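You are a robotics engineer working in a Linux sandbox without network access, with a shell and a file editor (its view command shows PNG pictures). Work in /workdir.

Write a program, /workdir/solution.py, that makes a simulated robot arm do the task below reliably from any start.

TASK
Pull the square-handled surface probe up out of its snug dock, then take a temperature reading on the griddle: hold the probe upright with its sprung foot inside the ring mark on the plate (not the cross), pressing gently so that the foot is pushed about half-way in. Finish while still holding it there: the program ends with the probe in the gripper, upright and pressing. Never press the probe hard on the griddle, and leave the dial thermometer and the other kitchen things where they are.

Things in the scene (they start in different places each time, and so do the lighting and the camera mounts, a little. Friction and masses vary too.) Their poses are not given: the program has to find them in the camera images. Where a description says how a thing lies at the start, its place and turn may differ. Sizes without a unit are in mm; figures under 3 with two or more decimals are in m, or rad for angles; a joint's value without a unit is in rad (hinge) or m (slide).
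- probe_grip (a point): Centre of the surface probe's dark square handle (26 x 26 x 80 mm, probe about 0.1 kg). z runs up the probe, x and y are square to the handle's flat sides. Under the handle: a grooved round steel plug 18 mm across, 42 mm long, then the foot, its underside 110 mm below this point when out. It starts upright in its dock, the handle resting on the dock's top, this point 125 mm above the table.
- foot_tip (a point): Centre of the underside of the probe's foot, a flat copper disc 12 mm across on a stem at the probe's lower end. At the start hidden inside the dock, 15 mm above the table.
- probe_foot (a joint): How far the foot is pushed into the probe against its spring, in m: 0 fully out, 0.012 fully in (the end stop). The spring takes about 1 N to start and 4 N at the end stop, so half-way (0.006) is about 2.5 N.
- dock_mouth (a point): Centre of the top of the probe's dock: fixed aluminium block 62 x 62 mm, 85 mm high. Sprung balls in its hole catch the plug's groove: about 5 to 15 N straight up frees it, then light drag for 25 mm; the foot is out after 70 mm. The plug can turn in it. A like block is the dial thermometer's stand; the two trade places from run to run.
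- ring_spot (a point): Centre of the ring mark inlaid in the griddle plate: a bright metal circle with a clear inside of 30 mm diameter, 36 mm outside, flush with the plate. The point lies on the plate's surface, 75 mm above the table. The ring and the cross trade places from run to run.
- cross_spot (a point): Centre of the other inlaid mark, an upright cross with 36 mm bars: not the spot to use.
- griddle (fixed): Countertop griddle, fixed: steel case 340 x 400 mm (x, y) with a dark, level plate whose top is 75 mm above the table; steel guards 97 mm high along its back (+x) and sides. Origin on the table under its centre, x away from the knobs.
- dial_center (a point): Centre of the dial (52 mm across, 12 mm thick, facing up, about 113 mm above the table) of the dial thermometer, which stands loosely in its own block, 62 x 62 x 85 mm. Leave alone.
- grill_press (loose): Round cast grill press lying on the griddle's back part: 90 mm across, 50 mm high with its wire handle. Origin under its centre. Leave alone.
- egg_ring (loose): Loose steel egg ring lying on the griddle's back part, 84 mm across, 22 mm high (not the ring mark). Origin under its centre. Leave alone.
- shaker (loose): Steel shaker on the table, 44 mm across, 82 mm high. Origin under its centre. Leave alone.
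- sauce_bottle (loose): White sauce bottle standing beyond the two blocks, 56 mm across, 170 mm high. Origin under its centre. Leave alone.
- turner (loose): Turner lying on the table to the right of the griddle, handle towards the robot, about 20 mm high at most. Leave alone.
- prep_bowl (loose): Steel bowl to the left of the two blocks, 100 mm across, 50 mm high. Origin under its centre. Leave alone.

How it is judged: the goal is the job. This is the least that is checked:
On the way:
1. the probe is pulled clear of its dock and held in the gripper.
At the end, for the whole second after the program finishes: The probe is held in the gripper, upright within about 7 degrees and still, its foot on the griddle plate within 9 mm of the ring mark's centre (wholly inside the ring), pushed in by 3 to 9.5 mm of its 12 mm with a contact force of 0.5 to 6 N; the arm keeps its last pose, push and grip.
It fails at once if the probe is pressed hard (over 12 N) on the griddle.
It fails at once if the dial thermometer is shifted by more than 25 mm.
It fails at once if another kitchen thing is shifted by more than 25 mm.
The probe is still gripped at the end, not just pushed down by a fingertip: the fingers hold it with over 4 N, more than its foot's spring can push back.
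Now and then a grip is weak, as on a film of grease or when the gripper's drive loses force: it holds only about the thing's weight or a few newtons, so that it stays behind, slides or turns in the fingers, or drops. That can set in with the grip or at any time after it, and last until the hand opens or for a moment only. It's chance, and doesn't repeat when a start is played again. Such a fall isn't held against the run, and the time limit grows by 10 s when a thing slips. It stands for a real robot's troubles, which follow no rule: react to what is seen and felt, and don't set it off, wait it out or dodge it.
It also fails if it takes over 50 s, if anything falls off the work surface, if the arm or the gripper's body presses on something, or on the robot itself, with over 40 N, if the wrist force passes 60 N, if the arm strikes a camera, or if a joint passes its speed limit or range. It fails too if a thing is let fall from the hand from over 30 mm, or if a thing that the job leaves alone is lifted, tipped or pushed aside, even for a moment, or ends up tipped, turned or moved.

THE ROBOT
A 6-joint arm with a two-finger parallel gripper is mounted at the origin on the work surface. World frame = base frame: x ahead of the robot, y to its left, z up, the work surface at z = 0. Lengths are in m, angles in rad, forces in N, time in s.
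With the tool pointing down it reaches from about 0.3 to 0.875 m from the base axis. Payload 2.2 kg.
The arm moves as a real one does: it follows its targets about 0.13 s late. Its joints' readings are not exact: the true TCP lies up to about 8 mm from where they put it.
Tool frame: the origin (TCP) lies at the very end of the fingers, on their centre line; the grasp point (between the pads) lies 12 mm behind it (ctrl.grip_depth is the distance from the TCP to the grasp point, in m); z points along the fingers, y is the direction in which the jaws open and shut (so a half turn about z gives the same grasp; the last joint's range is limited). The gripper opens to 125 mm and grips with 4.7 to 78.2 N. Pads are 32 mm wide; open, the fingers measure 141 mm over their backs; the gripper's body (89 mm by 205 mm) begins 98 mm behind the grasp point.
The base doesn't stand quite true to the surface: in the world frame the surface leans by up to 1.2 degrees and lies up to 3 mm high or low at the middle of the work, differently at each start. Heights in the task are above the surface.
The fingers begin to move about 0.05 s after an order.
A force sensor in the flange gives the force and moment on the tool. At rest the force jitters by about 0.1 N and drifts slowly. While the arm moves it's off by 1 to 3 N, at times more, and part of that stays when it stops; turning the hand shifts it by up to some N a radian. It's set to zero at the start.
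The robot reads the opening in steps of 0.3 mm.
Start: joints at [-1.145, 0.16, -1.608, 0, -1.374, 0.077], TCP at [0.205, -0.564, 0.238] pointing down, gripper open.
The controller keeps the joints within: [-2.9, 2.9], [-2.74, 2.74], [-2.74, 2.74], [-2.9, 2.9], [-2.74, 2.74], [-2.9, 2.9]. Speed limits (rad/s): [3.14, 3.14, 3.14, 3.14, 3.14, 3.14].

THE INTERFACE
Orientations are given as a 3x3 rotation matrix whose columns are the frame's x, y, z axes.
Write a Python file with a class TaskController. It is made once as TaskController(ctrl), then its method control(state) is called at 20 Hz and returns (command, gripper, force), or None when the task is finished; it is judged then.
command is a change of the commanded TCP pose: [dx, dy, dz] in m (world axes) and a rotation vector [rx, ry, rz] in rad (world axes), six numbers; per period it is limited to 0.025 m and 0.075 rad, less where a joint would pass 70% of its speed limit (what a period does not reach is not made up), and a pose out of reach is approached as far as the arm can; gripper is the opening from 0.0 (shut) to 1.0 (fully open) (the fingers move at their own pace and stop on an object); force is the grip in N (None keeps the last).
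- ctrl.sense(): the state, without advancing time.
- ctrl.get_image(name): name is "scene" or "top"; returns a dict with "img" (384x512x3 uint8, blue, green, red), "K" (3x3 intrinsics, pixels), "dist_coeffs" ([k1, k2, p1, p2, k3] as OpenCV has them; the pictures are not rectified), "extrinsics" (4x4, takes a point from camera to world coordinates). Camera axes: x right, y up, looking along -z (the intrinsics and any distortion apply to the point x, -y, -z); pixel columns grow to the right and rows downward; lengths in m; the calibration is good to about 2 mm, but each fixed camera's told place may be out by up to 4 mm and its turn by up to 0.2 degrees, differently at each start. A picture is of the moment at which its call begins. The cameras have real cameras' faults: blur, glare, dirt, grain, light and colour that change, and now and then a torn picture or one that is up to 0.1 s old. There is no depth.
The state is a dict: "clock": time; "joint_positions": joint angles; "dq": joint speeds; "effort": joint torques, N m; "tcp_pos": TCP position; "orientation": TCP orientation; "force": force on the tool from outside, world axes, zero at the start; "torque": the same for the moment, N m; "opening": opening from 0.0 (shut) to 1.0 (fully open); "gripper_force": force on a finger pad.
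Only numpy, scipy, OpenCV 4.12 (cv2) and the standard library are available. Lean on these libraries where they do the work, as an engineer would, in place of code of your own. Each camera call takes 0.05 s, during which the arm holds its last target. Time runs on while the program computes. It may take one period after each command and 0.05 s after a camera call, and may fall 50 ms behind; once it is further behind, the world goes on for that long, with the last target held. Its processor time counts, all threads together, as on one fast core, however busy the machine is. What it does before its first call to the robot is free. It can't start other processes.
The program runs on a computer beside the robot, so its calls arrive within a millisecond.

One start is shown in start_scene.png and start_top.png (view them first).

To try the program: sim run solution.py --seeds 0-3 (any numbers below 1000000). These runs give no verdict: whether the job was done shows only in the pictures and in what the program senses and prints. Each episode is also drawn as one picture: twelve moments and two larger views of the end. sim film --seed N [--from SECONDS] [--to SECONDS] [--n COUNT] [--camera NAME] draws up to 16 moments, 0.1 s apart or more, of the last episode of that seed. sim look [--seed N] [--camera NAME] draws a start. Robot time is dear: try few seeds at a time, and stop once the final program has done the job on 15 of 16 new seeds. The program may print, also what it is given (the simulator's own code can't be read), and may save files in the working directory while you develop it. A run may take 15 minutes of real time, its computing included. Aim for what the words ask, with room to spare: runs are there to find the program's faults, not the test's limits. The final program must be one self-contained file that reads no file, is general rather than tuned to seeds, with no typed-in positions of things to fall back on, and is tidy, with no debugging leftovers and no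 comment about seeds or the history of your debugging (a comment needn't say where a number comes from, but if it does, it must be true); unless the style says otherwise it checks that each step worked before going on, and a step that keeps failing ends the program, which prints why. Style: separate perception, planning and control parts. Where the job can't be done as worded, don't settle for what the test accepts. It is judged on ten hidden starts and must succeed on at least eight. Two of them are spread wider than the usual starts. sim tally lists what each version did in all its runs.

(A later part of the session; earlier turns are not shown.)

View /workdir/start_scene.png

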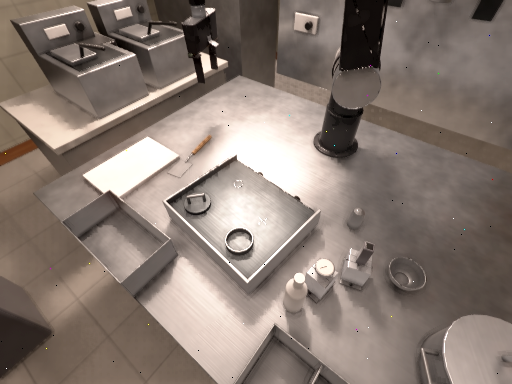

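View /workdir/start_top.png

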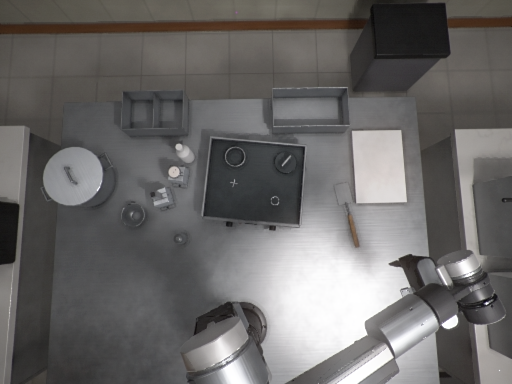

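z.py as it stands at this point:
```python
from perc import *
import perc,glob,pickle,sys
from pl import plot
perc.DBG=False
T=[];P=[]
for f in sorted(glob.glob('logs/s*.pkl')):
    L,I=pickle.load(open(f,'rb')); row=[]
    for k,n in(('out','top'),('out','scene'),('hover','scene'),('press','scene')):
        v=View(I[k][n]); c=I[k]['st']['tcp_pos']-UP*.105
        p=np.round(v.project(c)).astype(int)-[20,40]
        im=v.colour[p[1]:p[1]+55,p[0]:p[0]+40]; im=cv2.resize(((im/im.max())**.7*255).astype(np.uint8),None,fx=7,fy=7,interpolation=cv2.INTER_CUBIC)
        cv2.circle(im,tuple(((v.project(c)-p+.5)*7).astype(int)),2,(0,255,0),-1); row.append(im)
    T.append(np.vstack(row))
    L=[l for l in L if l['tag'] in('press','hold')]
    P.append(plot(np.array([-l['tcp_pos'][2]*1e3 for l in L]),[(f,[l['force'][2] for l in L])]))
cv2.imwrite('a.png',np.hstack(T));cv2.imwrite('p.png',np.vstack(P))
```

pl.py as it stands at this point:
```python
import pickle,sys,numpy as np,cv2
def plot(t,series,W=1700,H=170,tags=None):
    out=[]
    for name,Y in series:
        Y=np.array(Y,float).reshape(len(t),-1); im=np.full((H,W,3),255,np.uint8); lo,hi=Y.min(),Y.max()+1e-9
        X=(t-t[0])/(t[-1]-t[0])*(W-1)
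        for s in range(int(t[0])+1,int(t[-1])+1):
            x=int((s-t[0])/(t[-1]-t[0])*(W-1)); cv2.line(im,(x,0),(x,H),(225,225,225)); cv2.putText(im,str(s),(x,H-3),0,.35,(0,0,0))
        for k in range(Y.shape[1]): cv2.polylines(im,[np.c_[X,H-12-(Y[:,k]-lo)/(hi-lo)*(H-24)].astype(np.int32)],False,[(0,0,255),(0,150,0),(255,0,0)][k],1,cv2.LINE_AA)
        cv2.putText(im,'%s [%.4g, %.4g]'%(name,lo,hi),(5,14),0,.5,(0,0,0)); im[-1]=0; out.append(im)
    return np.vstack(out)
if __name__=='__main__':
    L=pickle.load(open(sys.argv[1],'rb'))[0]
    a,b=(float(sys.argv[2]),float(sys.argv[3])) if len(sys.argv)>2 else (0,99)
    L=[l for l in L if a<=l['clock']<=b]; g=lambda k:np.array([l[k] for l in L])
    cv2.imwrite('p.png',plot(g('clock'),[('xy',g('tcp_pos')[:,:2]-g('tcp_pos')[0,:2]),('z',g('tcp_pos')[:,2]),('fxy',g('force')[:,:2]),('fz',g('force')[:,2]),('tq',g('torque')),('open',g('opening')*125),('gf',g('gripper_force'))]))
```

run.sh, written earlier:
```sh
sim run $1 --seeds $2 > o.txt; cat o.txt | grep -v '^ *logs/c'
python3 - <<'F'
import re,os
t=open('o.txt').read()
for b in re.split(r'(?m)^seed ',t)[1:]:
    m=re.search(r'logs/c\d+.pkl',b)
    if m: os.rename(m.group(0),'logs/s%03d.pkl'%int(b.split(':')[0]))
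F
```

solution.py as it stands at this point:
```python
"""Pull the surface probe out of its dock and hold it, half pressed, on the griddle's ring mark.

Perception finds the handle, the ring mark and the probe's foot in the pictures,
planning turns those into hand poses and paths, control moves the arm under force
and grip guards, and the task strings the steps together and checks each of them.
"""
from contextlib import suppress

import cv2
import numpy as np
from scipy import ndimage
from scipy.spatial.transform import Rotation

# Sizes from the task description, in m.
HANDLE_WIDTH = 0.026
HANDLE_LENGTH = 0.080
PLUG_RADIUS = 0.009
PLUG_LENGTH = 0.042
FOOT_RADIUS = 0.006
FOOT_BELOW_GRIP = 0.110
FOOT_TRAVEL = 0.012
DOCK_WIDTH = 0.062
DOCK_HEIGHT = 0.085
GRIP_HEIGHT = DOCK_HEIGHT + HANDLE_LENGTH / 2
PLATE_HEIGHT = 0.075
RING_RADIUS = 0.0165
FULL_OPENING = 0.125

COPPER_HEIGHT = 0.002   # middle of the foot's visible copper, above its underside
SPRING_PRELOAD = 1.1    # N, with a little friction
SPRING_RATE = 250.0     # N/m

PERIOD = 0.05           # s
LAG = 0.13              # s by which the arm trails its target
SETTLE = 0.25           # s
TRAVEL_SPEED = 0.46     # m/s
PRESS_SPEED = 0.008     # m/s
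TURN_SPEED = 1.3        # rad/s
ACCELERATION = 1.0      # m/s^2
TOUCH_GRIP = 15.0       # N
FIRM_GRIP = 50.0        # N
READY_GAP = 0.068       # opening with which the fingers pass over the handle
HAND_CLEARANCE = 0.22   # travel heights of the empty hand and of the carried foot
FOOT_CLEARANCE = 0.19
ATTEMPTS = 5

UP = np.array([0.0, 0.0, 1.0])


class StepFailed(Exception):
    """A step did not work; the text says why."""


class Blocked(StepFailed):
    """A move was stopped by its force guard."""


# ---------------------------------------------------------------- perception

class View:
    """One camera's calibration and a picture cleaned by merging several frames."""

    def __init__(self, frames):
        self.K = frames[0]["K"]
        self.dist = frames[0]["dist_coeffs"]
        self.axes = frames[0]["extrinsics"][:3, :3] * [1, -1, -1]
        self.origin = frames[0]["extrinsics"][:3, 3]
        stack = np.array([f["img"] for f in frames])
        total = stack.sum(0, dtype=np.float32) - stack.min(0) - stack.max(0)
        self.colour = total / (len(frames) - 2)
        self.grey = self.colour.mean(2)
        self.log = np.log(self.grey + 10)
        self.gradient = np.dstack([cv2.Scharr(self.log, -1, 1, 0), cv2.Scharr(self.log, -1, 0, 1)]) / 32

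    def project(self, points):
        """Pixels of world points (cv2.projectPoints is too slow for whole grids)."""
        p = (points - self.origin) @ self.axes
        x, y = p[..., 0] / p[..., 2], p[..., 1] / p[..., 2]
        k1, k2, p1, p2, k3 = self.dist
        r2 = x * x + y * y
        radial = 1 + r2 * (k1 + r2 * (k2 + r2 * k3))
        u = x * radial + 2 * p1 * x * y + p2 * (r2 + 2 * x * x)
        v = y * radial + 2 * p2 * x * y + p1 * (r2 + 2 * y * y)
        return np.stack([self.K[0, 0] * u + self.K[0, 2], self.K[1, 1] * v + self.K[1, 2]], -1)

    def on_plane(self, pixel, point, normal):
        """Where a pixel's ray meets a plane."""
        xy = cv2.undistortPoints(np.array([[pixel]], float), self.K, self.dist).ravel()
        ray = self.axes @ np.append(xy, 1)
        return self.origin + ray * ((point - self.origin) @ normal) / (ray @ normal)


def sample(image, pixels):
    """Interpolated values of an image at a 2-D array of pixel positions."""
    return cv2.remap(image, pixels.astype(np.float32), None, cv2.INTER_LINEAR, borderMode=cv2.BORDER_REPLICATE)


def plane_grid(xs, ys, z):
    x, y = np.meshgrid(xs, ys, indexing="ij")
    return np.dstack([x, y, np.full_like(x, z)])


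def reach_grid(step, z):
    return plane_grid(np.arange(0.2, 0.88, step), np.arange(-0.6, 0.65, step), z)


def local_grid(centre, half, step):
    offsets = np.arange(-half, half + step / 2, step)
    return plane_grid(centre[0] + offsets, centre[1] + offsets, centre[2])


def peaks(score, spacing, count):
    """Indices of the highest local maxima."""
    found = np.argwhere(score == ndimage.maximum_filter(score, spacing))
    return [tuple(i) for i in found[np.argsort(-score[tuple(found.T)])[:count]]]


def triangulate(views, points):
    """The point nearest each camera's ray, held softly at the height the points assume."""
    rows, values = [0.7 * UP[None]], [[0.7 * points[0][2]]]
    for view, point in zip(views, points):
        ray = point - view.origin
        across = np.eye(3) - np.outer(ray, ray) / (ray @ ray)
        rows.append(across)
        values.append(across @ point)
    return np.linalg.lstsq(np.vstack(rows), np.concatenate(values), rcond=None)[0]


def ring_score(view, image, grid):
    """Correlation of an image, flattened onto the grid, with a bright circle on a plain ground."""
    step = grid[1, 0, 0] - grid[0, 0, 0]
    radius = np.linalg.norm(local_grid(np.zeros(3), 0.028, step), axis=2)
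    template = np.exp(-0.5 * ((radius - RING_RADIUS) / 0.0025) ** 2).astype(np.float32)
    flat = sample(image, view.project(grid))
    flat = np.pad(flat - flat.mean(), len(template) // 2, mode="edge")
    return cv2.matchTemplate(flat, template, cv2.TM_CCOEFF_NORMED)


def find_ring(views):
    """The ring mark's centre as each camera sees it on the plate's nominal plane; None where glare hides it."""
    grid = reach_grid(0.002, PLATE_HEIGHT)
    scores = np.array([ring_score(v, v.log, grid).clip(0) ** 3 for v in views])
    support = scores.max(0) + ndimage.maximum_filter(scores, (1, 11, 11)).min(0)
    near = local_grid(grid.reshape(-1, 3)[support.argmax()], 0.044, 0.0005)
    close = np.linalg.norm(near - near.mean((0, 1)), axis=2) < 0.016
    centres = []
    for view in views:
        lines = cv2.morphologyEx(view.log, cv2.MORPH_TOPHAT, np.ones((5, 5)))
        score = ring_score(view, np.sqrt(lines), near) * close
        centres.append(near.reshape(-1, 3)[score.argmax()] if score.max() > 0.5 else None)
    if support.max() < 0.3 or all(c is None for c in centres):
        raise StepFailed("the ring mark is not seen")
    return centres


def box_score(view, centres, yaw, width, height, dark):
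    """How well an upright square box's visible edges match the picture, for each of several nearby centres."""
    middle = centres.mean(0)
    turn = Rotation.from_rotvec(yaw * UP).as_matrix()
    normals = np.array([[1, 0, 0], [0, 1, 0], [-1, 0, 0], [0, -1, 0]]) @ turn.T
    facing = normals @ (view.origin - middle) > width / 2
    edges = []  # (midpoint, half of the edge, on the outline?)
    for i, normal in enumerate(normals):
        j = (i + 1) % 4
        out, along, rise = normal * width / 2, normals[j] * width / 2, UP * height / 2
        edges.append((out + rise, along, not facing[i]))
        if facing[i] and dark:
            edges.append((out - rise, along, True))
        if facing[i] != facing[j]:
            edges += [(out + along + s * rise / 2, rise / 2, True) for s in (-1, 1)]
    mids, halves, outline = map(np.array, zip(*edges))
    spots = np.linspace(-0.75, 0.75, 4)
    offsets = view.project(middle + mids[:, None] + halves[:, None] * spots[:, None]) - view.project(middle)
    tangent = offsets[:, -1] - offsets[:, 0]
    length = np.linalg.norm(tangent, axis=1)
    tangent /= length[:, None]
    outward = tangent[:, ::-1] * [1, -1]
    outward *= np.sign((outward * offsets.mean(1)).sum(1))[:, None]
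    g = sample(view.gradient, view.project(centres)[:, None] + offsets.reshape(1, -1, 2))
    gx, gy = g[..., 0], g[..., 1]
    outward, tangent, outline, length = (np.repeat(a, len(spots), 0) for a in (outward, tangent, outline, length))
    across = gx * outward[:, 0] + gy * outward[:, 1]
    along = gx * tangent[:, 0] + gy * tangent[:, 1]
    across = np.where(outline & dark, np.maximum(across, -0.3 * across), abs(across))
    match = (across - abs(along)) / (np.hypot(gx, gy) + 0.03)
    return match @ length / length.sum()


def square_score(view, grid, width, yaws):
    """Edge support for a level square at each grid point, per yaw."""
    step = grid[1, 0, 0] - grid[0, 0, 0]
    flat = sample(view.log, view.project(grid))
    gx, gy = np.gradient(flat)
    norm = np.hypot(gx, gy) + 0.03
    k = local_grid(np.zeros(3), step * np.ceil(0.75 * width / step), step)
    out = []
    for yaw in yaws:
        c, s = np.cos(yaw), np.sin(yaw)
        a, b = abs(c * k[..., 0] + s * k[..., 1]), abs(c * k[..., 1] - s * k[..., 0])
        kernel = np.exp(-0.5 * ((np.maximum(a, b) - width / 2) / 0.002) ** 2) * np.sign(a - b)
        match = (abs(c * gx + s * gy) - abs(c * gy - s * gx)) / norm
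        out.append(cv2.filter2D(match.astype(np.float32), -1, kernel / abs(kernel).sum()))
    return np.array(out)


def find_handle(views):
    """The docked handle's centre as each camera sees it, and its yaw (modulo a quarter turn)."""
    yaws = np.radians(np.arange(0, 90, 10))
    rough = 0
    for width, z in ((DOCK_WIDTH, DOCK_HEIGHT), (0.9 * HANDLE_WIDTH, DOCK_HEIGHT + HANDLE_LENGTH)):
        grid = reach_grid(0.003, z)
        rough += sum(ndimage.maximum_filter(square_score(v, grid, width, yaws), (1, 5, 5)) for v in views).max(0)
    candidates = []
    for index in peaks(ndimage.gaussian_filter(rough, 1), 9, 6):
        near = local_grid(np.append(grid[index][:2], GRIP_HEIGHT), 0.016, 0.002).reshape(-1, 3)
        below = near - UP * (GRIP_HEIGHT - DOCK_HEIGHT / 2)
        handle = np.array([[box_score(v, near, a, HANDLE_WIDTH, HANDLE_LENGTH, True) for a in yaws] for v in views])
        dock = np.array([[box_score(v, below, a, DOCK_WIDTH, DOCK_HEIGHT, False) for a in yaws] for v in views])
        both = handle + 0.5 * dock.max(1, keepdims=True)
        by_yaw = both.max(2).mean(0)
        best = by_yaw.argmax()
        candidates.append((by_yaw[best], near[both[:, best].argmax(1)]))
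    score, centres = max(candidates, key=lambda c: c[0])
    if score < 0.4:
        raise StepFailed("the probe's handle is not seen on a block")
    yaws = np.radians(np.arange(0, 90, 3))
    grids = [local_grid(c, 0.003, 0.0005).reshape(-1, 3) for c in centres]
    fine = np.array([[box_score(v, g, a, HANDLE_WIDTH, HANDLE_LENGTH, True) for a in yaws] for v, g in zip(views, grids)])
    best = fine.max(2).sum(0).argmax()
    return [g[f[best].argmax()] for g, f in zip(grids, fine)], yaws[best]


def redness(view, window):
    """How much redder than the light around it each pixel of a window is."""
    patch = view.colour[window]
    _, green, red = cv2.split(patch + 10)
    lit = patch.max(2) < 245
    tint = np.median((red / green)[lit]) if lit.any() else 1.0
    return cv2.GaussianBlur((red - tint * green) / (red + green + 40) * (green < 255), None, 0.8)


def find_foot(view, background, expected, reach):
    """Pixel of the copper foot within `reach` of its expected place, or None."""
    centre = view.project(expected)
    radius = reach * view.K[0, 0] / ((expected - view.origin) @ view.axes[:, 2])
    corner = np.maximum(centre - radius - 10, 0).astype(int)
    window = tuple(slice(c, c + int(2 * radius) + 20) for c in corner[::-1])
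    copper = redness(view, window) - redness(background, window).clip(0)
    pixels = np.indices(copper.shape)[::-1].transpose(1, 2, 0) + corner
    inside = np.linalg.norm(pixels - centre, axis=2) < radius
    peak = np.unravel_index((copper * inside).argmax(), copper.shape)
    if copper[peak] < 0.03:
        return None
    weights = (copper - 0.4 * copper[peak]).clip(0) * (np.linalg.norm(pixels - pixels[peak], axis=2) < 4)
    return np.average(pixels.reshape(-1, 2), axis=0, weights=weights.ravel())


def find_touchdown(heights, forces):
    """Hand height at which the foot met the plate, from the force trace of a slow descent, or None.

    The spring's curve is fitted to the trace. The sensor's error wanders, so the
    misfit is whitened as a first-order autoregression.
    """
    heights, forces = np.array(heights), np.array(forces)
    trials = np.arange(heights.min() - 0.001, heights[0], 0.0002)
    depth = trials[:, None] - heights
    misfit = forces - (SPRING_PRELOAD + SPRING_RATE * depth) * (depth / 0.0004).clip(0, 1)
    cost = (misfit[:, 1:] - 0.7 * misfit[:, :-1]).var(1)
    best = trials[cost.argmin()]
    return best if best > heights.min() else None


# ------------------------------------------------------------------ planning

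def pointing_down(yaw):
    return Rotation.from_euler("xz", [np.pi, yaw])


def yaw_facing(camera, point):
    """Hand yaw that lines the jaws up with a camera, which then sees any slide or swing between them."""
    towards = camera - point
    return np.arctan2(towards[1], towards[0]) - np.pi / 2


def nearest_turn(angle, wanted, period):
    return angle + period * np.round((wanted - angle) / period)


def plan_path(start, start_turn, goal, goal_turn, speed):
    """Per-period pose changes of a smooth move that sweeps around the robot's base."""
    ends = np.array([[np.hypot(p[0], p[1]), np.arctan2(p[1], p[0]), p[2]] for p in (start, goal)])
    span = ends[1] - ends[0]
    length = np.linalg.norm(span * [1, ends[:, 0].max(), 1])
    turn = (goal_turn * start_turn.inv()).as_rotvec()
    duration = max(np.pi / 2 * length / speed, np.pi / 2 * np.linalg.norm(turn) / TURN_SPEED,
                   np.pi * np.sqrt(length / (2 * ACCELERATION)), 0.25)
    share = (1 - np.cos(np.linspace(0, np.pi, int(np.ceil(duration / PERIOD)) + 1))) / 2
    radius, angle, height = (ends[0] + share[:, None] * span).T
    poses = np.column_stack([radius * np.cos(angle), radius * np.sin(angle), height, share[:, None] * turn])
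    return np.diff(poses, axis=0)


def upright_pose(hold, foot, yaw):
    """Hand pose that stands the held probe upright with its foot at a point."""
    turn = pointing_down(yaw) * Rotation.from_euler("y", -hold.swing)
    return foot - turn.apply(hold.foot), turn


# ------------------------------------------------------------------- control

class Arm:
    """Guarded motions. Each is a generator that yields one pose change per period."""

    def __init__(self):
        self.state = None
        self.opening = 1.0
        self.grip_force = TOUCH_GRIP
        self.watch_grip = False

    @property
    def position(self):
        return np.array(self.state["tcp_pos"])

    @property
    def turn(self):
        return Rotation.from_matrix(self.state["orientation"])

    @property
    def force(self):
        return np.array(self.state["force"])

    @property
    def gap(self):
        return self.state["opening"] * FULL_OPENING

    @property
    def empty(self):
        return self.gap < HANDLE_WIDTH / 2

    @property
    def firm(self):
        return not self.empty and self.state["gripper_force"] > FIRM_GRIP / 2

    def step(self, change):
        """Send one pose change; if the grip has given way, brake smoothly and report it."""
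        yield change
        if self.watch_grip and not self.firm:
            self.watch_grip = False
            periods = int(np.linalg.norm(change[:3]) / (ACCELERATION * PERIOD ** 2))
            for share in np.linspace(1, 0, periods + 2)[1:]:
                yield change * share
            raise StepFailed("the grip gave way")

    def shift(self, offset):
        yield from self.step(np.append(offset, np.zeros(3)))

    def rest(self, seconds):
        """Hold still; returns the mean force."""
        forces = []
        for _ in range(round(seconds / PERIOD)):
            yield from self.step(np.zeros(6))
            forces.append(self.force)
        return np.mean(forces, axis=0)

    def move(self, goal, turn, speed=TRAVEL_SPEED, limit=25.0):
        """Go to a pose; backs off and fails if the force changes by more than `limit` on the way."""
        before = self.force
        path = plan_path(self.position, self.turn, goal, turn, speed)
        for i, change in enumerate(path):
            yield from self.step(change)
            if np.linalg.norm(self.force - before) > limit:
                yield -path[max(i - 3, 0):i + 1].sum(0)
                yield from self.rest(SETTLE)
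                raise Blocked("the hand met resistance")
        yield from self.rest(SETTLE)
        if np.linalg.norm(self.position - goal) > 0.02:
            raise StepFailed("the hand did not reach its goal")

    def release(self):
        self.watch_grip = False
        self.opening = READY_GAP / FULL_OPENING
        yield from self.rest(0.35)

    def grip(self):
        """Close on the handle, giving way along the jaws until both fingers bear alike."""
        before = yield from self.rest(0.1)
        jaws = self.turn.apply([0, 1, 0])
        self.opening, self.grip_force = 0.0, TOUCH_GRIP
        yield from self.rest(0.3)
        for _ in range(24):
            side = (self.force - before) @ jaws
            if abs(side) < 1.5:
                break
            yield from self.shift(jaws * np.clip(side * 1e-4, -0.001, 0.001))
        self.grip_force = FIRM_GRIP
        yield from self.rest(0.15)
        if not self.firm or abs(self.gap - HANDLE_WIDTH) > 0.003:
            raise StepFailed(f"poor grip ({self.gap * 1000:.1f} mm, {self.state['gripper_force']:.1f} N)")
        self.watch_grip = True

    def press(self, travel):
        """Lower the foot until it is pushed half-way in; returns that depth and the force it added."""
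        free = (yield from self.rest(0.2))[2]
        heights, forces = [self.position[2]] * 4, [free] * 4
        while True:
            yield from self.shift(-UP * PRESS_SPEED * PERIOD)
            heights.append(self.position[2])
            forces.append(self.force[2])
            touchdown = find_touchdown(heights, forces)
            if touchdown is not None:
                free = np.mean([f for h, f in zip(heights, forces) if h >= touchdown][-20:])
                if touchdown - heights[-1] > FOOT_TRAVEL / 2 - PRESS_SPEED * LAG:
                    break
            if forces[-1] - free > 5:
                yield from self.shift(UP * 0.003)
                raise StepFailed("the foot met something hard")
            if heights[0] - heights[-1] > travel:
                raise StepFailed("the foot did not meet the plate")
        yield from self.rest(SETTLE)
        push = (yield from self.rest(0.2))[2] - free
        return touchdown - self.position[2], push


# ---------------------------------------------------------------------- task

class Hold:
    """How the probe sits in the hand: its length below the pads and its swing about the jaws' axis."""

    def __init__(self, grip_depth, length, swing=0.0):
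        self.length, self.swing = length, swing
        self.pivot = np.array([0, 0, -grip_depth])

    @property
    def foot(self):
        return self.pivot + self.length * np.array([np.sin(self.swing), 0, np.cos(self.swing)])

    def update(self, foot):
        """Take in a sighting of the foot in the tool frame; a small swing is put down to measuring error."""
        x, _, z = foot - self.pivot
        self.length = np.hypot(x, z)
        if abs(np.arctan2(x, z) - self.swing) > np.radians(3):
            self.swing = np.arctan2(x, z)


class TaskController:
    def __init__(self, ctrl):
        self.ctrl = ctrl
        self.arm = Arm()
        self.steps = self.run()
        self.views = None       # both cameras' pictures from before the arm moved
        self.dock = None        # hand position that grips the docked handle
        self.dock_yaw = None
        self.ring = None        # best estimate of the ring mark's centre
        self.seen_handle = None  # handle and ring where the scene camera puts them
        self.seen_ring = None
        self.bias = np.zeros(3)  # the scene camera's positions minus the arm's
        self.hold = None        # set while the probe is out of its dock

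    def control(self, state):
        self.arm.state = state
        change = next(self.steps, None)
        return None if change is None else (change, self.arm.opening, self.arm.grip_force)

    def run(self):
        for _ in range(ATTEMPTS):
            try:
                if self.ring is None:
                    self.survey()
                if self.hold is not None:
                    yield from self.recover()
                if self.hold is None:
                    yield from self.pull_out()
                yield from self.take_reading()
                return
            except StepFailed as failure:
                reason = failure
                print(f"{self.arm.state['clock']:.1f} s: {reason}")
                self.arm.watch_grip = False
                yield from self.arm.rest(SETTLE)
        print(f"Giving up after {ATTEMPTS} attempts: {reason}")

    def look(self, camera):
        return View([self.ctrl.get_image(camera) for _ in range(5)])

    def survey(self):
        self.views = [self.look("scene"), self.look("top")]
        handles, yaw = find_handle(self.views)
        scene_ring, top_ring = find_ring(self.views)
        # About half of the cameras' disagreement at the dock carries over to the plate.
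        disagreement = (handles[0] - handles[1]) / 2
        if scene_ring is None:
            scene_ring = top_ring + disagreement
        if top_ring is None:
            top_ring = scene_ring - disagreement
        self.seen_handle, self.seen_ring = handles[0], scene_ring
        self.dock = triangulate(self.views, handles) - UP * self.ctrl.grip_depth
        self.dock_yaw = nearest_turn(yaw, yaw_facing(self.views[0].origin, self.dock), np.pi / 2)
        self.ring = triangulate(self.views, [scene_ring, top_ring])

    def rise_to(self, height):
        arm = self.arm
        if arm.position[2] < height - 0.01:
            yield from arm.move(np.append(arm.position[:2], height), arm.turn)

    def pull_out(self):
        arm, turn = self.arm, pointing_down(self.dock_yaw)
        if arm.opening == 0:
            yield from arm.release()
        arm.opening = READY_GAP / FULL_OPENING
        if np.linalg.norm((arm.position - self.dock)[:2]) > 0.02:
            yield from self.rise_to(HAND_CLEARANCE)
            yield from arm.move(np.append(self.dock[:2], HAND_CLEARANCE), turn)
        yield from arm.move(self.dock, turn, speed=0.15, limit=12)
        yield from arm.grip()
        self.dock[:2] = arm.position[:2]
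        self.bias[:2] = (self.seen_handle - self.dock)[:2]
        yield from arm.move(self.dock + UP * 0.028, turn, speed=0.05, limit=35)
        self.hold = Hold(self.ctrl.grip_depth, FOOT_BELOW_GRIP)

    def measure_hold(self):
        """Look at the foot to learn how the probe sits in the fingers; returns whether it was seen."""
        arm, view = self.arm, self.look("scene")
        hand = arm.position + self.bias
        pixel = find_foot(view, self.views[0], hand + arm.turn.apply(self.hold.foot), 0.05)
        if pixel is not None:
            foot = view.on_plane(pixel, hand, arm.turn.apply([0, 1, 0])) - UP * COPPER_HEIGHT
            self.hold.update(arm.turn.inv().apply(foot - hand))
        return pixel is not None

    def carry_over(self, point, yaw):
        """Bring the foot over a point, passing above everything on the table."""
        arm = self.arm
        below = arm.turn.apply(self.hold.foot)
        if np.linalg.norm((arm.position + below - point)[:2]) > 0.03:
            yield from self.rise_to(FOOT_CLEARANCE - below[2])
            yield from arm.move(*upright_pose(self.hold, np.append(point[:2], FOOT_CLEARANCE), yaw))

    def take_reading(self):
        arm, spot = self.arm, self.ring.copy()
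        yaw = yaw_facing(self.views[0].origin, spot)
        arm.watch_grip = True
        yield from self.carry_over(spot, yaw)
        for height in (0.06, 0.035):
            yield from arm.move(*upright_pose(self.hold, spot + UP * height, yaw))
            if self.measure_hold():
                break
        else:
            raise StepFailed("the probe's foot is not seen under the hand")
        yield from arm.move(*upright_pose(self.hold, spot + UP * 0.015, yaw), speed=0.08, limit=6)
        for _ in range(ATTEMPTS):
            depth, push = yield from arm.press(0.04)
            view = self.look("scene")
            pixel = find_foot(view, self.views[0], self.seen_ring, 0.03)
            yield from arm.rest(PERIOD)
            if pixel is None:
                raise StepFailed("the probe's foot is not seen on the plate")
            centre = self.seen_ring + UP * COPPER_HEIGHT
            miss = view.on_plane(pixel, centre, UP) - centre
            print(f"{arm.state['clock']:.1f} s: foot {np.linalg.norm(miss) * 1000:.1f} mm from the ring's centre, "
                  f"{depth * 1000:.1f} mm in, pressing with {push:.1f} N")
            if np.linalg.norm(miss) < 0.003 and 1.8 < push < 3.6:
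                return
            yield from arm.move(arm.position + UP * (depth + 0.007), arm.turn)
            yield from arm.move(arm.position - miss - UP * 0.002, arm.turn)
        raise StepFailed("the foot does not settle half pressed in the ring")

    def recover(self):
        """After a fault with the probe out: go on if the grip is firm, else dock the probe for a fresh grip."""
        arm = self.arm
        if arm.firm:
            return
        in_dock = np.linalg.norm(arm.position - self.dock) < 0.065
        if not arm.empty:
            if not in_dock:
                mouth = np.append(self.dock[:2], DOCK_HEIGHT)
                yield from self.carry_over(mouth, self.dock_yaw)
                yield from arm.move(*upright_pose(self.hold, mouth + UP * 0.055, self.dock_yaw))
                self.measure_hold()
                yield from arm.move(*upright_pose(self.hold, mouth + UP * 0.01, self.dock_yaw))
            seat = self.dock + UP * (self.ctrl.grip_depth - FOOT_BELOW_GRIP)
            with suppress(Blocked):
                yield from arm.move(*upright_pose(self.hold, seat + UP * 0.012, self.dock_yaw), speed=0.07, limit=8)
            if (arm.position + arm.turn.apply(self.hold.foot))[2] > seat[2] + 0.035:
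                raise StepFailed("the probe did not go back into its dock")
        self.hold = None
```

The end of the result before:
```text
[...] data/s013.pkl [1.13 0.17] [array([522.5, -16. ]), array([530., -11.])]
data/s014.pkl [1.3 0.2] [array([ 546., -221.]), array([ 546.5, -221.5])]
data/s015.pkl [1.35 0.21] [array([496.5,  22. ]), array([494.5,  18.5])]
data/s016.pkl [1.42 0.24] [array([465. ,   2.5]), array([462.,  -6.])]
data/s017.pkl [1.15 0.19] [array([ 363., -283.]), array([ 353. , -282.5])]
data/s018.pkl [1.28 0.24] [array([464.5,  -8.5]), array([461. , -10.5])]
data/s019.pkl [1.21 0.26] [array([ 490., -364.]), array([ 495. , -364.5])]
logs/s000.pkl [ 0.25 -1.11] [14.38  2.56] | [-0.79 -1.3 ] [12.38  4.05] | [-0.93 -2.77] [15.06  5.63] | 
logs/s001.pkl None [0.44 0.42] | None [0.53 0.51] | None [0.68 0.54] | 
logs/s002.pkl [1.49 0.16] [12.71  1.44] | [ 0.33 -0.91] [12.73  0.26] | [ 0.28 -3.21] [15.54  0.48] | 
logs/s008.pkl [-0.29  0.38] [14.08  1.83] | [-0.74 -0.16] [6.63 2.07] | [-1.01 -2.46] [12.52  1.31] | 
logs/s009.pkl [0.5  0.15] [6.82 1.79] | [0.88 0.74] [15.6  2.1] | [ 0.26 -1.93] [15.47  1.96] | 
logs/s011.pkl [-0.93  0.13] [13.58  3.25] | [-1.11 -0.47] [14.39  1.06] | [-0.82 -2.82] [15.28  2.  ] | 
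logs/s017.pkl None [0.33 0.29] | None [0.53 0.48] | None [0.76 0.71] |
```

```bash
cd /workdir; sed -i 's/copper\[peak\] < 0.03/copper[peak] < 0.045/; s/support.max() < 0.3 /support.max() < 0.35 /' solution.py; mkdir -p old; mv logs/* old/; cat solution.py dbg_tail.py > dbg.py; bash run.sh dbg.py 3-10 | grep -v drawn
```

```text
seed 3: ran (21.59 s, 0.34 s of it while the program computed)
  peaks (forces smoothed over 0.04 s; joint_speed as a share of its limit): {'wrist_N': 9.91, 'joint_speed': 0.44}
  printed:
      6.64 firm=True g=49.8 [0.649 0.214 0.112]
      hold True 110.1 0.0 bias [ 2.6 -0.7  0. ]
    16.9 s: foot 5.0 mm from the ring's centre, 6.2 mm in, pressing with 3.2 N
    20.3 s: foot 0.6 mm from the ring's centre, 6.2 mm in, pressing with 3.0 N
seed 4: ran (17.21 s, 0.36 s of it while the program computed)
  peaks (forces smoothed over 0.04 s; joint_speed as a share of its limit): {'wrist_N': 11.14, 'joint_speed': 0.24}
  printed:
      6.81 firm=True g=49.7 [0.545 0.264 0.114]
      hold True 108.8 0.0 bias [ 1.  -1.4  0. ]
    15.9 s: foot 2.3 mm from the ring's centre, 6.0 mm in, pressing with 2.1 N
seed 5: ran (25.1 s, 0.35 s of it while the program computed)
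  peaks (forces smoothed over 0.04 s; joint_speed as a share of its limit): {'wrist_N': 8.81, 'joint_speed': 0.43}
  printed:
      6.65 firm=True g=49.9 [0.437 0.287 0.116]
      hold True 114.3 0.0 bias [-2.7 -1.9  0. ]
    17.0 s: foot 3.8 mm from the ring's centre, 6.0 mm in, pressing with 2.1 N
    20.4 s: foot 0.7 mm from the ring's centre, 6.2 mm in, pressing with 3.7 N
    23.8 s: foot 1.5 mm from the ring's centre, 6.2 mm in, pressing with 2.7 N
seed 6: ran (19.52 s, 0.38 s of it while the program computed)
  peaks (forces smoothed over 0.04 s; joint_speed as a share of its limit): {'wrist_N': 9.77, 'joint_speed': 0.39}
  printed:
      7.72 firm=True g=49.7 [0.588 0.354 0.115]
      hold True 109.0 3.7 bias [-0.6  1.1  0. ]
    18.2 s: foot 0.7 mm from the ring's centre, 6.2 mm in, pressing with 2.2 N
seed 7: ran (10.65 s, 0.35 s of it while the program computed)
  peaks (forces smoothed over 0.04 s; joint_speed as a share of its limit): {'wrist_N': 2.54, 'joint_speed': 0.35}
  printed:
    5.3 s: the hand did not reach its goal
    6.2 s: the hand did not reach its goal
    7.2 s: the hand did not reach its goal
    8.2 s: the hand did not reach its goal
    9.1 s: the hand did not reach its goal
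    Giving up after 5 attempts: the hand did not reach its goal
seed 8: ran (10.03 s, 0.33 s of it while the program computed)
  peaks (forces smoothed over 0.04 s; joint_speed as a share of its limit): {'wrist_N': 1.83, 'joint_speed': 0.37}
  printed:
    5.0 s: the hand did not reach its goal
    5.9 s: the hand did not reach its goal
    6.8 s: the hand did not reach its goal
    7.6 s: the hand did not reach its goal
    8.5 s: the hand did not reach its goal
    Giving up after 5 attempts: the hand did not reach its goal
seed 9: ran (21.7 s, 0.35 s of it while the program computed)
  peaks (forces smoothed over 0.04 s; joint_speed as a share of its limit): {'wrist_N': 9.62, 'joint_speed': 0.45}
  printed:
      6.90 firm=True g=49.7 [0.543 0.254 0.112]
      hold True 112.2 0.0 bias [4. 0. 0.]
    17.1 s: foot 7.5 mm from the ring's centre, 6.0 mm in, pressing with 2.4 N
    20.4 s: foot 1.4 mm from the ring's centre, 6.0 mm in, pressing with 2.6 N
seed 10: ran (22.06 s, 0.36 s of it while the program computed)
  peaks (forces smoothed over 0.04 s; joint_speed as a share of its limit): {'wrist_N': 9.19, 'joint_speed': 0.46}
  printed:
      7.11 firm=True g=50.0 [0.55  0.375 0.114]
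      hold True 116.0 0.0 bias [-1.   0.4  0. ]
    17.4 s: foot 4.0 mm from the ring's centre, 6.2 mm in, pressing with 3.5 N
    20.8 s: foot 0.9 mm from the ring's centre, 6.0 mm in, pressing with 3.0 N
8 run
```

```bash
cd /workdir; python3 - <<'E'
import pickle,numpy as np
np.set_printoptions(precision=3,suppress=True,linewidth=150)
for s in(7,8):
    L=pickle.load(open('logs/s%03d.pkl'%s,'rb'))[0]
    for l in L[:100:10]: print(l['tcp_pos'],l['joint_positions'])
for s in(3,5,6,9,10):
    L=pickle.load(open('logs/s%03d.pkl'%s,'rb'))[0]; print(L[125]['joint_positions'],L[-1]['joint_positions'])
E
cat > z.py <<'E'
from solution import *
import pickle,sys
T=[]
for s in eval(sys.argv[1]):
    try: L,I,r=pickle.load(open('logs/s%03d.pkl'%s,'rb'))
    except FileNotFoundError: continue
    v=View([i for i in I if i[0]=='scene'][-1][1])
    p=np.round(v.project(r)).astype(int)-[14,40]
    im=v.colour[p[1]:p[1]+50,p[0]:p[0]+28]; im=cv2.resize(((im/im.max())**.7*255).astype(np.uint8),None,fx=8,fy=8,interpolation=cv2.INTER_CUBIC)
    cv2.putText(im,str(s),(3,20),0,.7,(0,255,0),2); T.append(im)
while len(T)%8:T.append(T[0]*0)
cv2.imwrite('a.png',np.vstack([np.hstack(T[i:i+8]) for i in range(0,len(T),8)]))
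E
python3 z.py 'range(3,11)'; python3 pl.py logs/s006.pkl
```

View /workdir/a.png

View /workdir/p.png

```text
[ 0.204 -0.559  0.233] [-1.145  0.16  -1.618  0.002 -1.374  0.077]
[ 0.226 -0.557  0.238] [-1.109  0.163 -1.605  0.    -1.374  0.139]
[ 0.31  -0.522  0.237] [-0.958  0.18  -1.589 -0.001 -1.374  0.389]
[ 0.437 -0.438  0.235] [-0.711  0.207 -1.561 -0.002 -1.374  0.802]
[ 0.562 -0.289  0.232] [-0.4    0.242 -1.526 -0.004 -1.375  1.319]
[ 0.639 -0.092  0.23 ] [-0.068  0.28  -1.486 -0.005 -1.38   1.871]
[0.649 0.108 0.227] [ 0.237  0.315 -1.447 -0.005 -1.388  2.379]
[0.614 0.263 0.225] [ 0.475  0.341 -1.417 -0.003 -1.393  2.773]
[0.589 0.327 0.225] [ 0.556  0.358 -1.394  0.032 -1.4    2.896]
[0.585 0.335 0.225] [ 0.561  0.359 -1.392  0.046 -1.4    2.896]
[ 0.204 -0.559  0.233] [-1.145  0.16  -1.618  0.002 -1.374  0.077]
[ 0.229 -0.552  0.238] [-1.1    0.155 -1.615  0.    -1.373  0.146]
[ 0.321 -0.494  0.238] [-0.916  0.133 -1.639 -0.001 -1.368  0.422]
[ 0.441 -0.369  0.236] [-0.616  0.099 -1.68  -0.002 -1.361  0.873]
[ 0.527 -0.181  0.234] [-0.246  0.056 -1.73  -0.004 -1.355  1.428]
[0.537 0.025 0.232] [ 0.136  0.012 -1.779 -0.005 -1.353  2.   ]
[0.484 0.192 0.23 ] [ 0.469 -0.026 -1.821 -0.005 -1.353  2.5  ]
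[0.417 0.291 0.228] [ 0.702 -0.054 -1.85  -0.002 -1.353  2.848]
[0.397 0.311 0.226] [ 0.735 -0.058 -1.856  0.027 -1.353  2.896]
[0.396 0.311 0.225] [ 0.735 -0.058 -1.857  0.029 -1.354  2.896]
[ 0.384  0.448 -1.494  0.001 -1.204  1.85 ] [-0.216  0.169 -1.742  0.    -1.231  0.504]
[ 0.668  0.07  -1.94   0.001 -1.134  2.29 ] [ 0.139 -0.033 -1.949 -0.    -1.225  1.243]
[ 0.606  0.456 -1.478  0.004 -1.212  2.28 ] [-0.393  0.137 -1.763  0.024 -1.301  0.363]
[ 0.514  0.254 -1.743  0.001 -1.145  1.979] [-0.236  0.069 -1.837 -0.    -1.236  0.532]
[ 0.668  0.404 -1.55   0.    -1.188  2.604] [ 0.221  0.02  -1.892 -0.    -1.229  1.389]
```

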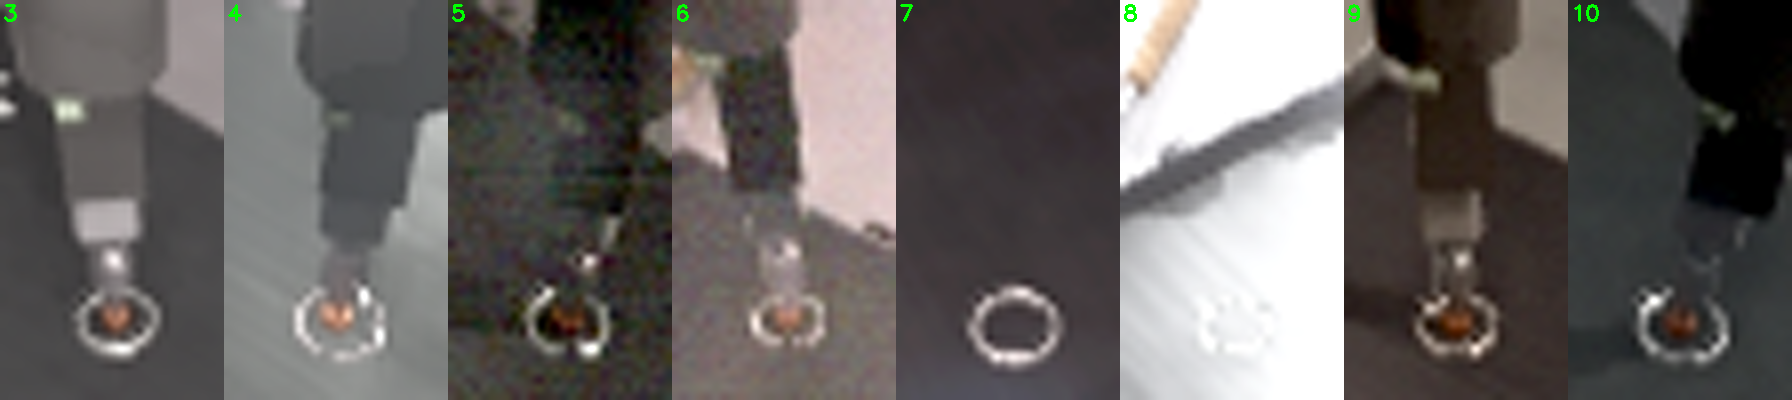

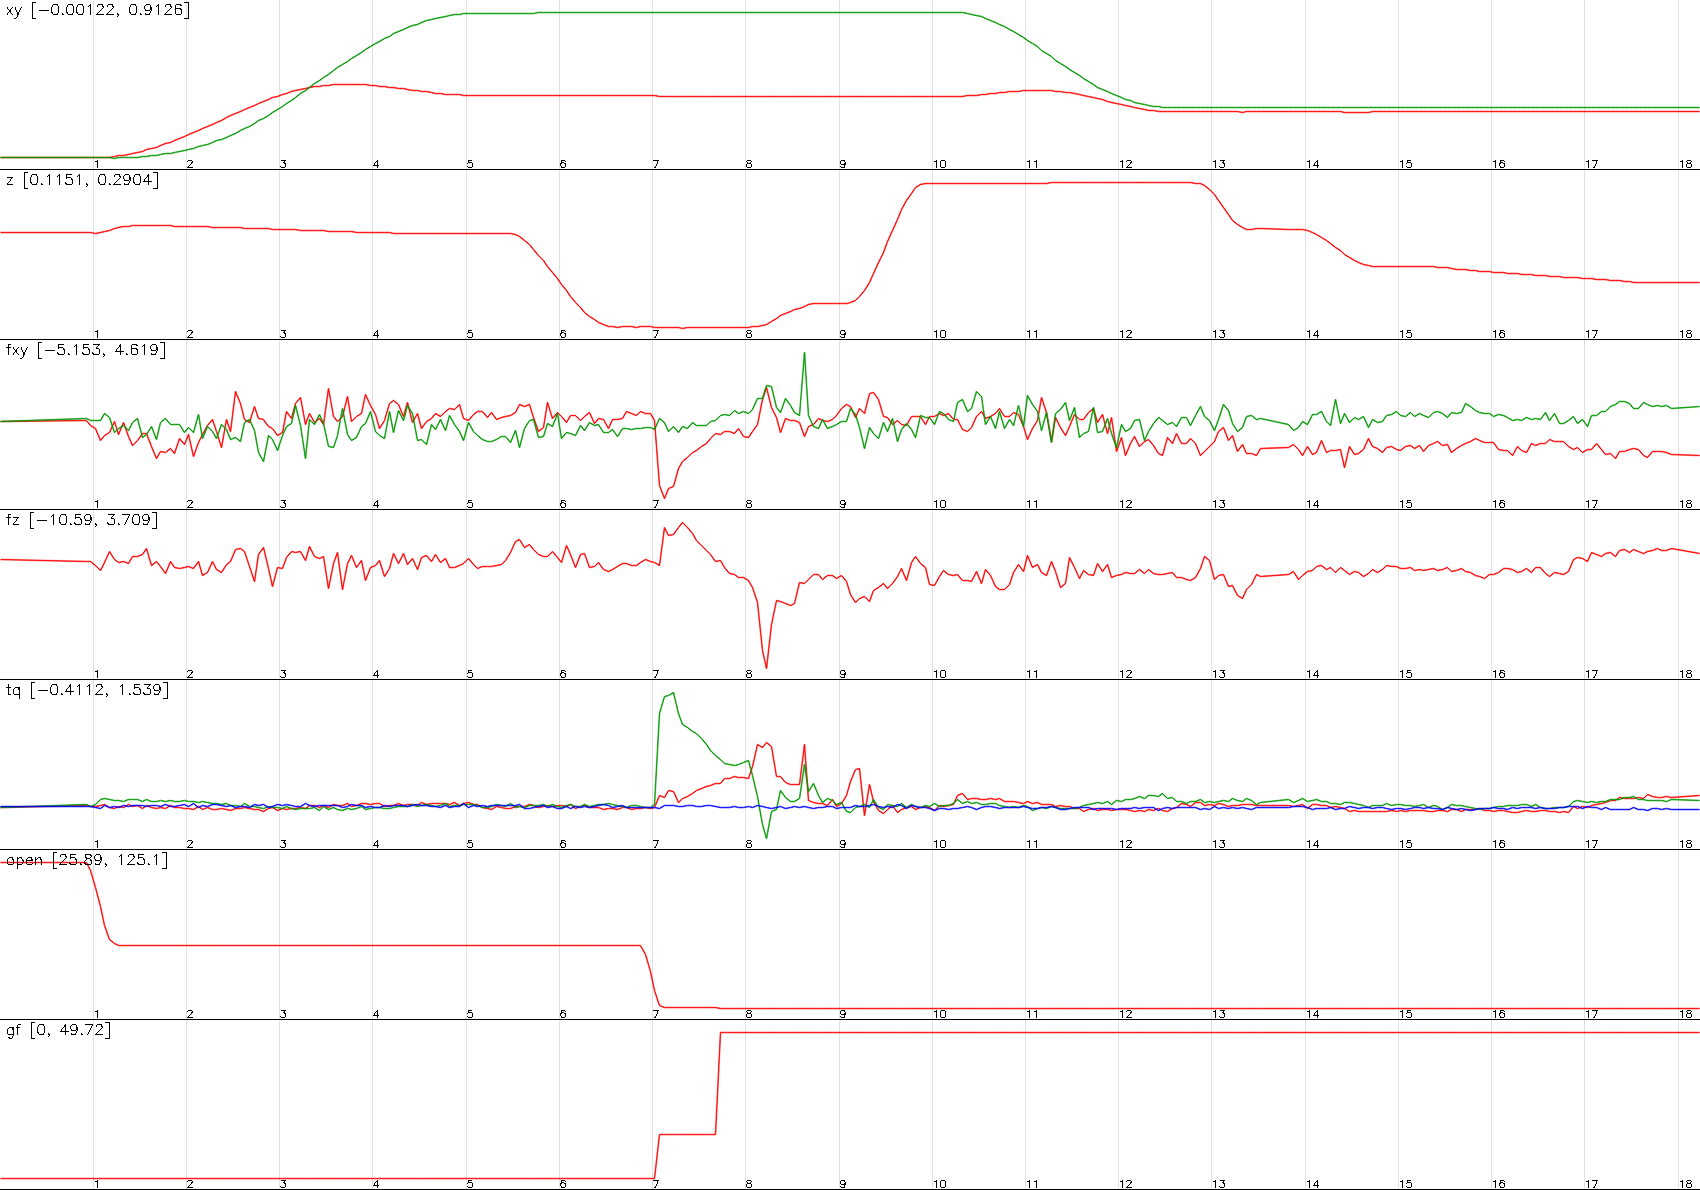

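```bash
cd /workdir; python3 - <<'E'
p=open('solution.py').read()
p=p.replace('''def plan_path(''','''def reachable_yaw(yaw, point):
    """The nearest hand yaw that the last joint can take over a point."""
    bearing = np.arctan2(point[1], point[0])
    return np.clip(yaw, bearing - WRIST_RANGE, bearing + WRIST_RANGE)


def plan_yaws(camera, dock, handle_yaw, ring):
    """Hand yaws at the dock (square to the handle) and at the ring, facing the camera as well as they can."""
    at_dock = nearest_turn(handle_yaw, yaw_facing(camera, dock), np.pi / 2)
    at_dock += np.pi * np.sign(reachable_yaw(at_dock, dock) - at_dock)
    return at_dock, reachable_yaw(nearest_turn(yaw_facing(camera, ring), at_dock, np.pi), ring)


def plan_path(''',1)
p=p.replace('''        self.dock_yaw = nearest_turn(yaw, yaw_facing(self.views[0].origin, self.dock), np.pi / 2)
        self.ring = triangulate(self.views, [scene_ring, top_ring])
''','''        self.ring = triangulate(self.views, [scene_ring, top_ring])
        self.dock_yaw, self.ring_yaw = plan_yaws(self.views[0].origin, self.dock, yaw, self.ring)
''')
p=p.replace('''        arm, spot = self.arm, self.ring.copy()
        yaw = yaw_facing(self.views[0].origin, spot)
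''','''        arm, spot, yaw = self.arm, self.ring, self.ring_yaw
''')
p=p.replace('''        self.seen_handle = None''','''        self.ring_yaw = None
        self.seen_handle = None''')
p=p.replace('''ACCELERATION = 1.0 ''','''WRIST_RANGE = 2.65      # rad of hand yaw either side of the arm's bearing
ACCELERATION = 1.0 ''')
open('solution.py','w').write(p)
from solution import *
import pickle
T=[]
for s in(3,4,5,6,9,10):
    L,I,r=pickle.load(open('logs/s%03d.pkl'%s,'rb')); B=View(I[0][1]); v=View(I[2][1]); st=I[2][2]; e=st['tcp_pos']-UP*.0985
    p=np.round(v.project(e)).astype(int)-[20,45]
    im=v.colour[p[1]:p[1]+65,p[0]:p[0]+40]; im=cv2.resize(((im/im.max())**.7*255).astype(np.uint8),None,fx=8,fy=8,interpolation=cv2.INTER_CUBIC)
    for q,c in((v.project(e),(0,255,0)),(v.project(st['tcp_pos']),(0,255,0)),(find_foot(v,B,e,.05),(255,0,0))): cv2.circle(im,tuple(((q-p+.5)*8).astype(int)),2,c,-1)
    T.append(im)
cv2.imwrite('a.png',np.hstack(T))
E
cat solution.py dbg_tail.py > dbg.py; bash run.sh dbg.py 7,8,11-19 | grep -v drawn
```

View /workdir/a.png

```text
seed 7: ran (23.49 s, 0.39 s of it while the program computed)
  peaks (forces smoothed over 0.04 s; joint_speed as a share of its limit): {'wrist_N': 10.26, 'joint_speed': 0.58}
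  printed:
      7.79 firm=True g=49.7 [0.567 0.368 0.116]
      hold True 110.4 -3.8 bias [-5.4  3.8  0. ]
    18.8 s: foot 5.3 mm from the ring's centre, 6.0 mm in, pressing with 3.0 N
    22.2 s: foot 0.0 mm from the ring's centre, 5.9 mm in, pressing with 2.8 N
seed 8: ran (18.72 s, 0.42 s of it while the program computed)
  peaks (forces smoothed over 0.04 s; joint_speed as a share of its limit): {'wrist_N': 8.24, 'joint_speed': 0.55}
  printed:
      7.02 firm=True g=50.0 [0.38  0.332 0.112]
      hold True 106.6 -6.7 bias [2.7 0.2 0. ]
    17.4 s: foot 1.2 mm from the ring's centre, 6.0 mm in, pressing with 2.8 N
seed 11: ran (21.92 s, 0.38 s of it while the program computed)
  peaks (forces smoothed over 0.04 s; joint_speed as a share of its limit): {'wrist_N': 10.02, 'joint_speed': 0.31}
  printed:
      6.12 firm=True g=50.0 [0.598 0.136 0.111]
      6.28 firm=False g=5.4 [0.598 0.136 0.111]
    6.3 s: the grip gave way
      7.88 firm=True g=50.0 [0.598 0.136 0.111]
      hold True 106.9 0.0 bias [ 4.7 -0.4  0. ]
    17.2 s: foot 5.9 mm from the ring's centre, 6.0 mm in, pressing with 1.8 N
    20.6 s: foot 0.9 mm from the ring's centre, 6.1 mm in, pressing with 2.8 N
seed 12: ran (21.57 s, 0.37 s of it while the program computed)
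  peaks (forces smoothed over 0.04 s; joint_speed as a share of its limit): {'wrist_N': 10.34, 'joint_speed': 0.53}
  printed:
      7.02 firm=True g=49.8 [0.501 0.369 0.112]
      hold True 113.0 0.0 bias [ 4.7 -2.5  0. ]
    16.9 s: foot 8.7 mm from the ring's centre, 6.0 mm in, pressing with 3.0 N
    20.3 s: foot 0.5 mm from the ring's centre, 6.1 mm in, pressing with 2.9 N
seed 13: ran (22.23 s, 0.38 s of it while the program computed)
  peaks (forces smoothed over 0.04 s; joint_speed as a share of its limit): {'wrist_N': 10.52, 'joint_speed': 0.39}
  printed:
      7.18 firm=True g=49.7 [0.458 0.338 0.116]
      hold True 111.0 0.0 bias [-0.4 -1.9  0. ]
    17.6 s: foot 7.6 mm from the ring's centre, 6.0 mm in, pressing with 2.7 N
    20.9 s: foot 1.2 mm from the ring's centre, 6.0 mm in, pressing with 3.0 N
seed 14: ran (24.08 s, 0.33 s of it while the program computed)
  peaks (forces smoothed over 0.04 s; joint_speed as a share of its limit): {'wrist_N': 9.93, 'joint_speed': 0.48}
  printed:
      6.93 firm=True g=50.0 [0.582 0.313 0.111]
      7.08 firm=False g=9.9 [0.582 0.313 0.111]
    7.1 s: the grip gave way
      8.68 firm=True g=50.0 [0.581 0.313 0.111]
      hold True 115.0 0.0 bias [3.5 0.7 0. ]
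    19.4 s: foot 9.4 mm from the ring's centre, 6.0 mm in, pressing with 2.4 N
    22.8 s: foot 0.7 mm from the ring's centre, 6.1 mm in, pressing with 2.6 N
seed 15: ran (21.8 s, 0.4 s of it while the program computed)
  peaks (forces smoothed over 0.04 s; joint_speed as a share of its limit): {'wrist_N': 11.14, 'joint_speed': 0.28}
  printed:
      7.15 firm=True g=49.7 [0.623 0.251 0.113]
      hold True 111.7 0.0 bias [ 2.8 -0.8  0. ]
    17.1 s: foot 5.1 mm from the ring's centre, 6.0 mm in, pressing with 2.4 N
    20.5 s: foot 0.4 mm from the ring's centre, 6.0 mm in, pressing with 2.1 N
seed 16: ran (21.01 s, 0.36 s of it while the program computed)
  peaks (forces smoothed over 0.04 s; joint_speed as a share of its limit): {'wrist_N': 10.21, 'joint_speed': 0.47}
  printed:
      7.11 firm=True g=49.8 [0.428 0.272 0.108]
      hold True 105.5 0.0 bias [8.  4.6 0. ]
    16.3 s: foot 5.9 mm from the ring's centre, 6.0 mm in, pressing with 2.8 N
    19.7 s: foot 0.3 mm from the ring's centre, 6.2 mm in, pressing with 2.4 N
seed 17: ran (22.54 s, 0.39 s of it while the program computed)
  peaks (forces smoothed over 0.04 s; joint_speed as a share of its limit): {'wrist_N': 11.54, 'joint_speed': 0.33}
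  printed:
      6.69 firm=True g=49.3 [0.486 0.303 0.112]
      hold True 104.4 0.0 bias [ 3.9 -1.7  0. ]
    17.9 s: foot 4.5 mm from the ring's centre, 6.0 mm in, pressing with 2.2 N
    21.2 s: foot 0.8 mm from the ring's centre, 6.0 mm in, pressing with 3.1 N
seed 18: ran (23.34 s, 0.34 s of it while the program computed)
  peaks (forces smoothed over 0.04 s; joint_speed as a share of its limit): {'wrist_N': 10.63, 'joint_speed': 0.25}
  printed:
      6.54 firm=True g=49.7 [0.585 0.254 0.113]
      6.69 firm=False g=6.8 [0.585 0.253 0.112]
    6.7 s: the grip gave way
      8.29 firm=True g=50.0 [0.585 0.253 0.113]
      hold True 116.2 0.0 bias [ 2.7 -0.2  0. ]
    18.6 s: foot 6.3 mm from the ring's centre, 6.0 mm in, pressing with 2.7 N
    22.0 s: foot 1.3 mm from the ring's centre, 6.0 mm in, pressing with 2.7 N
seed 19: ran (25.01 s, 0.36 s of it while the program computed)
  peaks (forces smoothed over 0.04 s; joint_speed as a share of its limit): {'wrist_N': 11.74, 'joint_speed': 0.39}
  printed:
      6.86 firm=True g=49.6 [0.653 0.249 0.118]
      7.01 firm=False g=8.9 [0.653 0.25  0.117]
    7.1 s: the grip gave way
      8.61 firm=True g=49.9 [0.653 0.249 0.118]
      hold True 113.8 4.1 bias [-4.  -1.5  0. ]
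    20.3 s: foot 4.5 mm from the ring's centre, 6.0 mm in, pressing with 3.3 N
    23.7 s: foot 1.8 mm from the ring's centre, 6.2 mm in, pressing with 3.1 N
11 run
```

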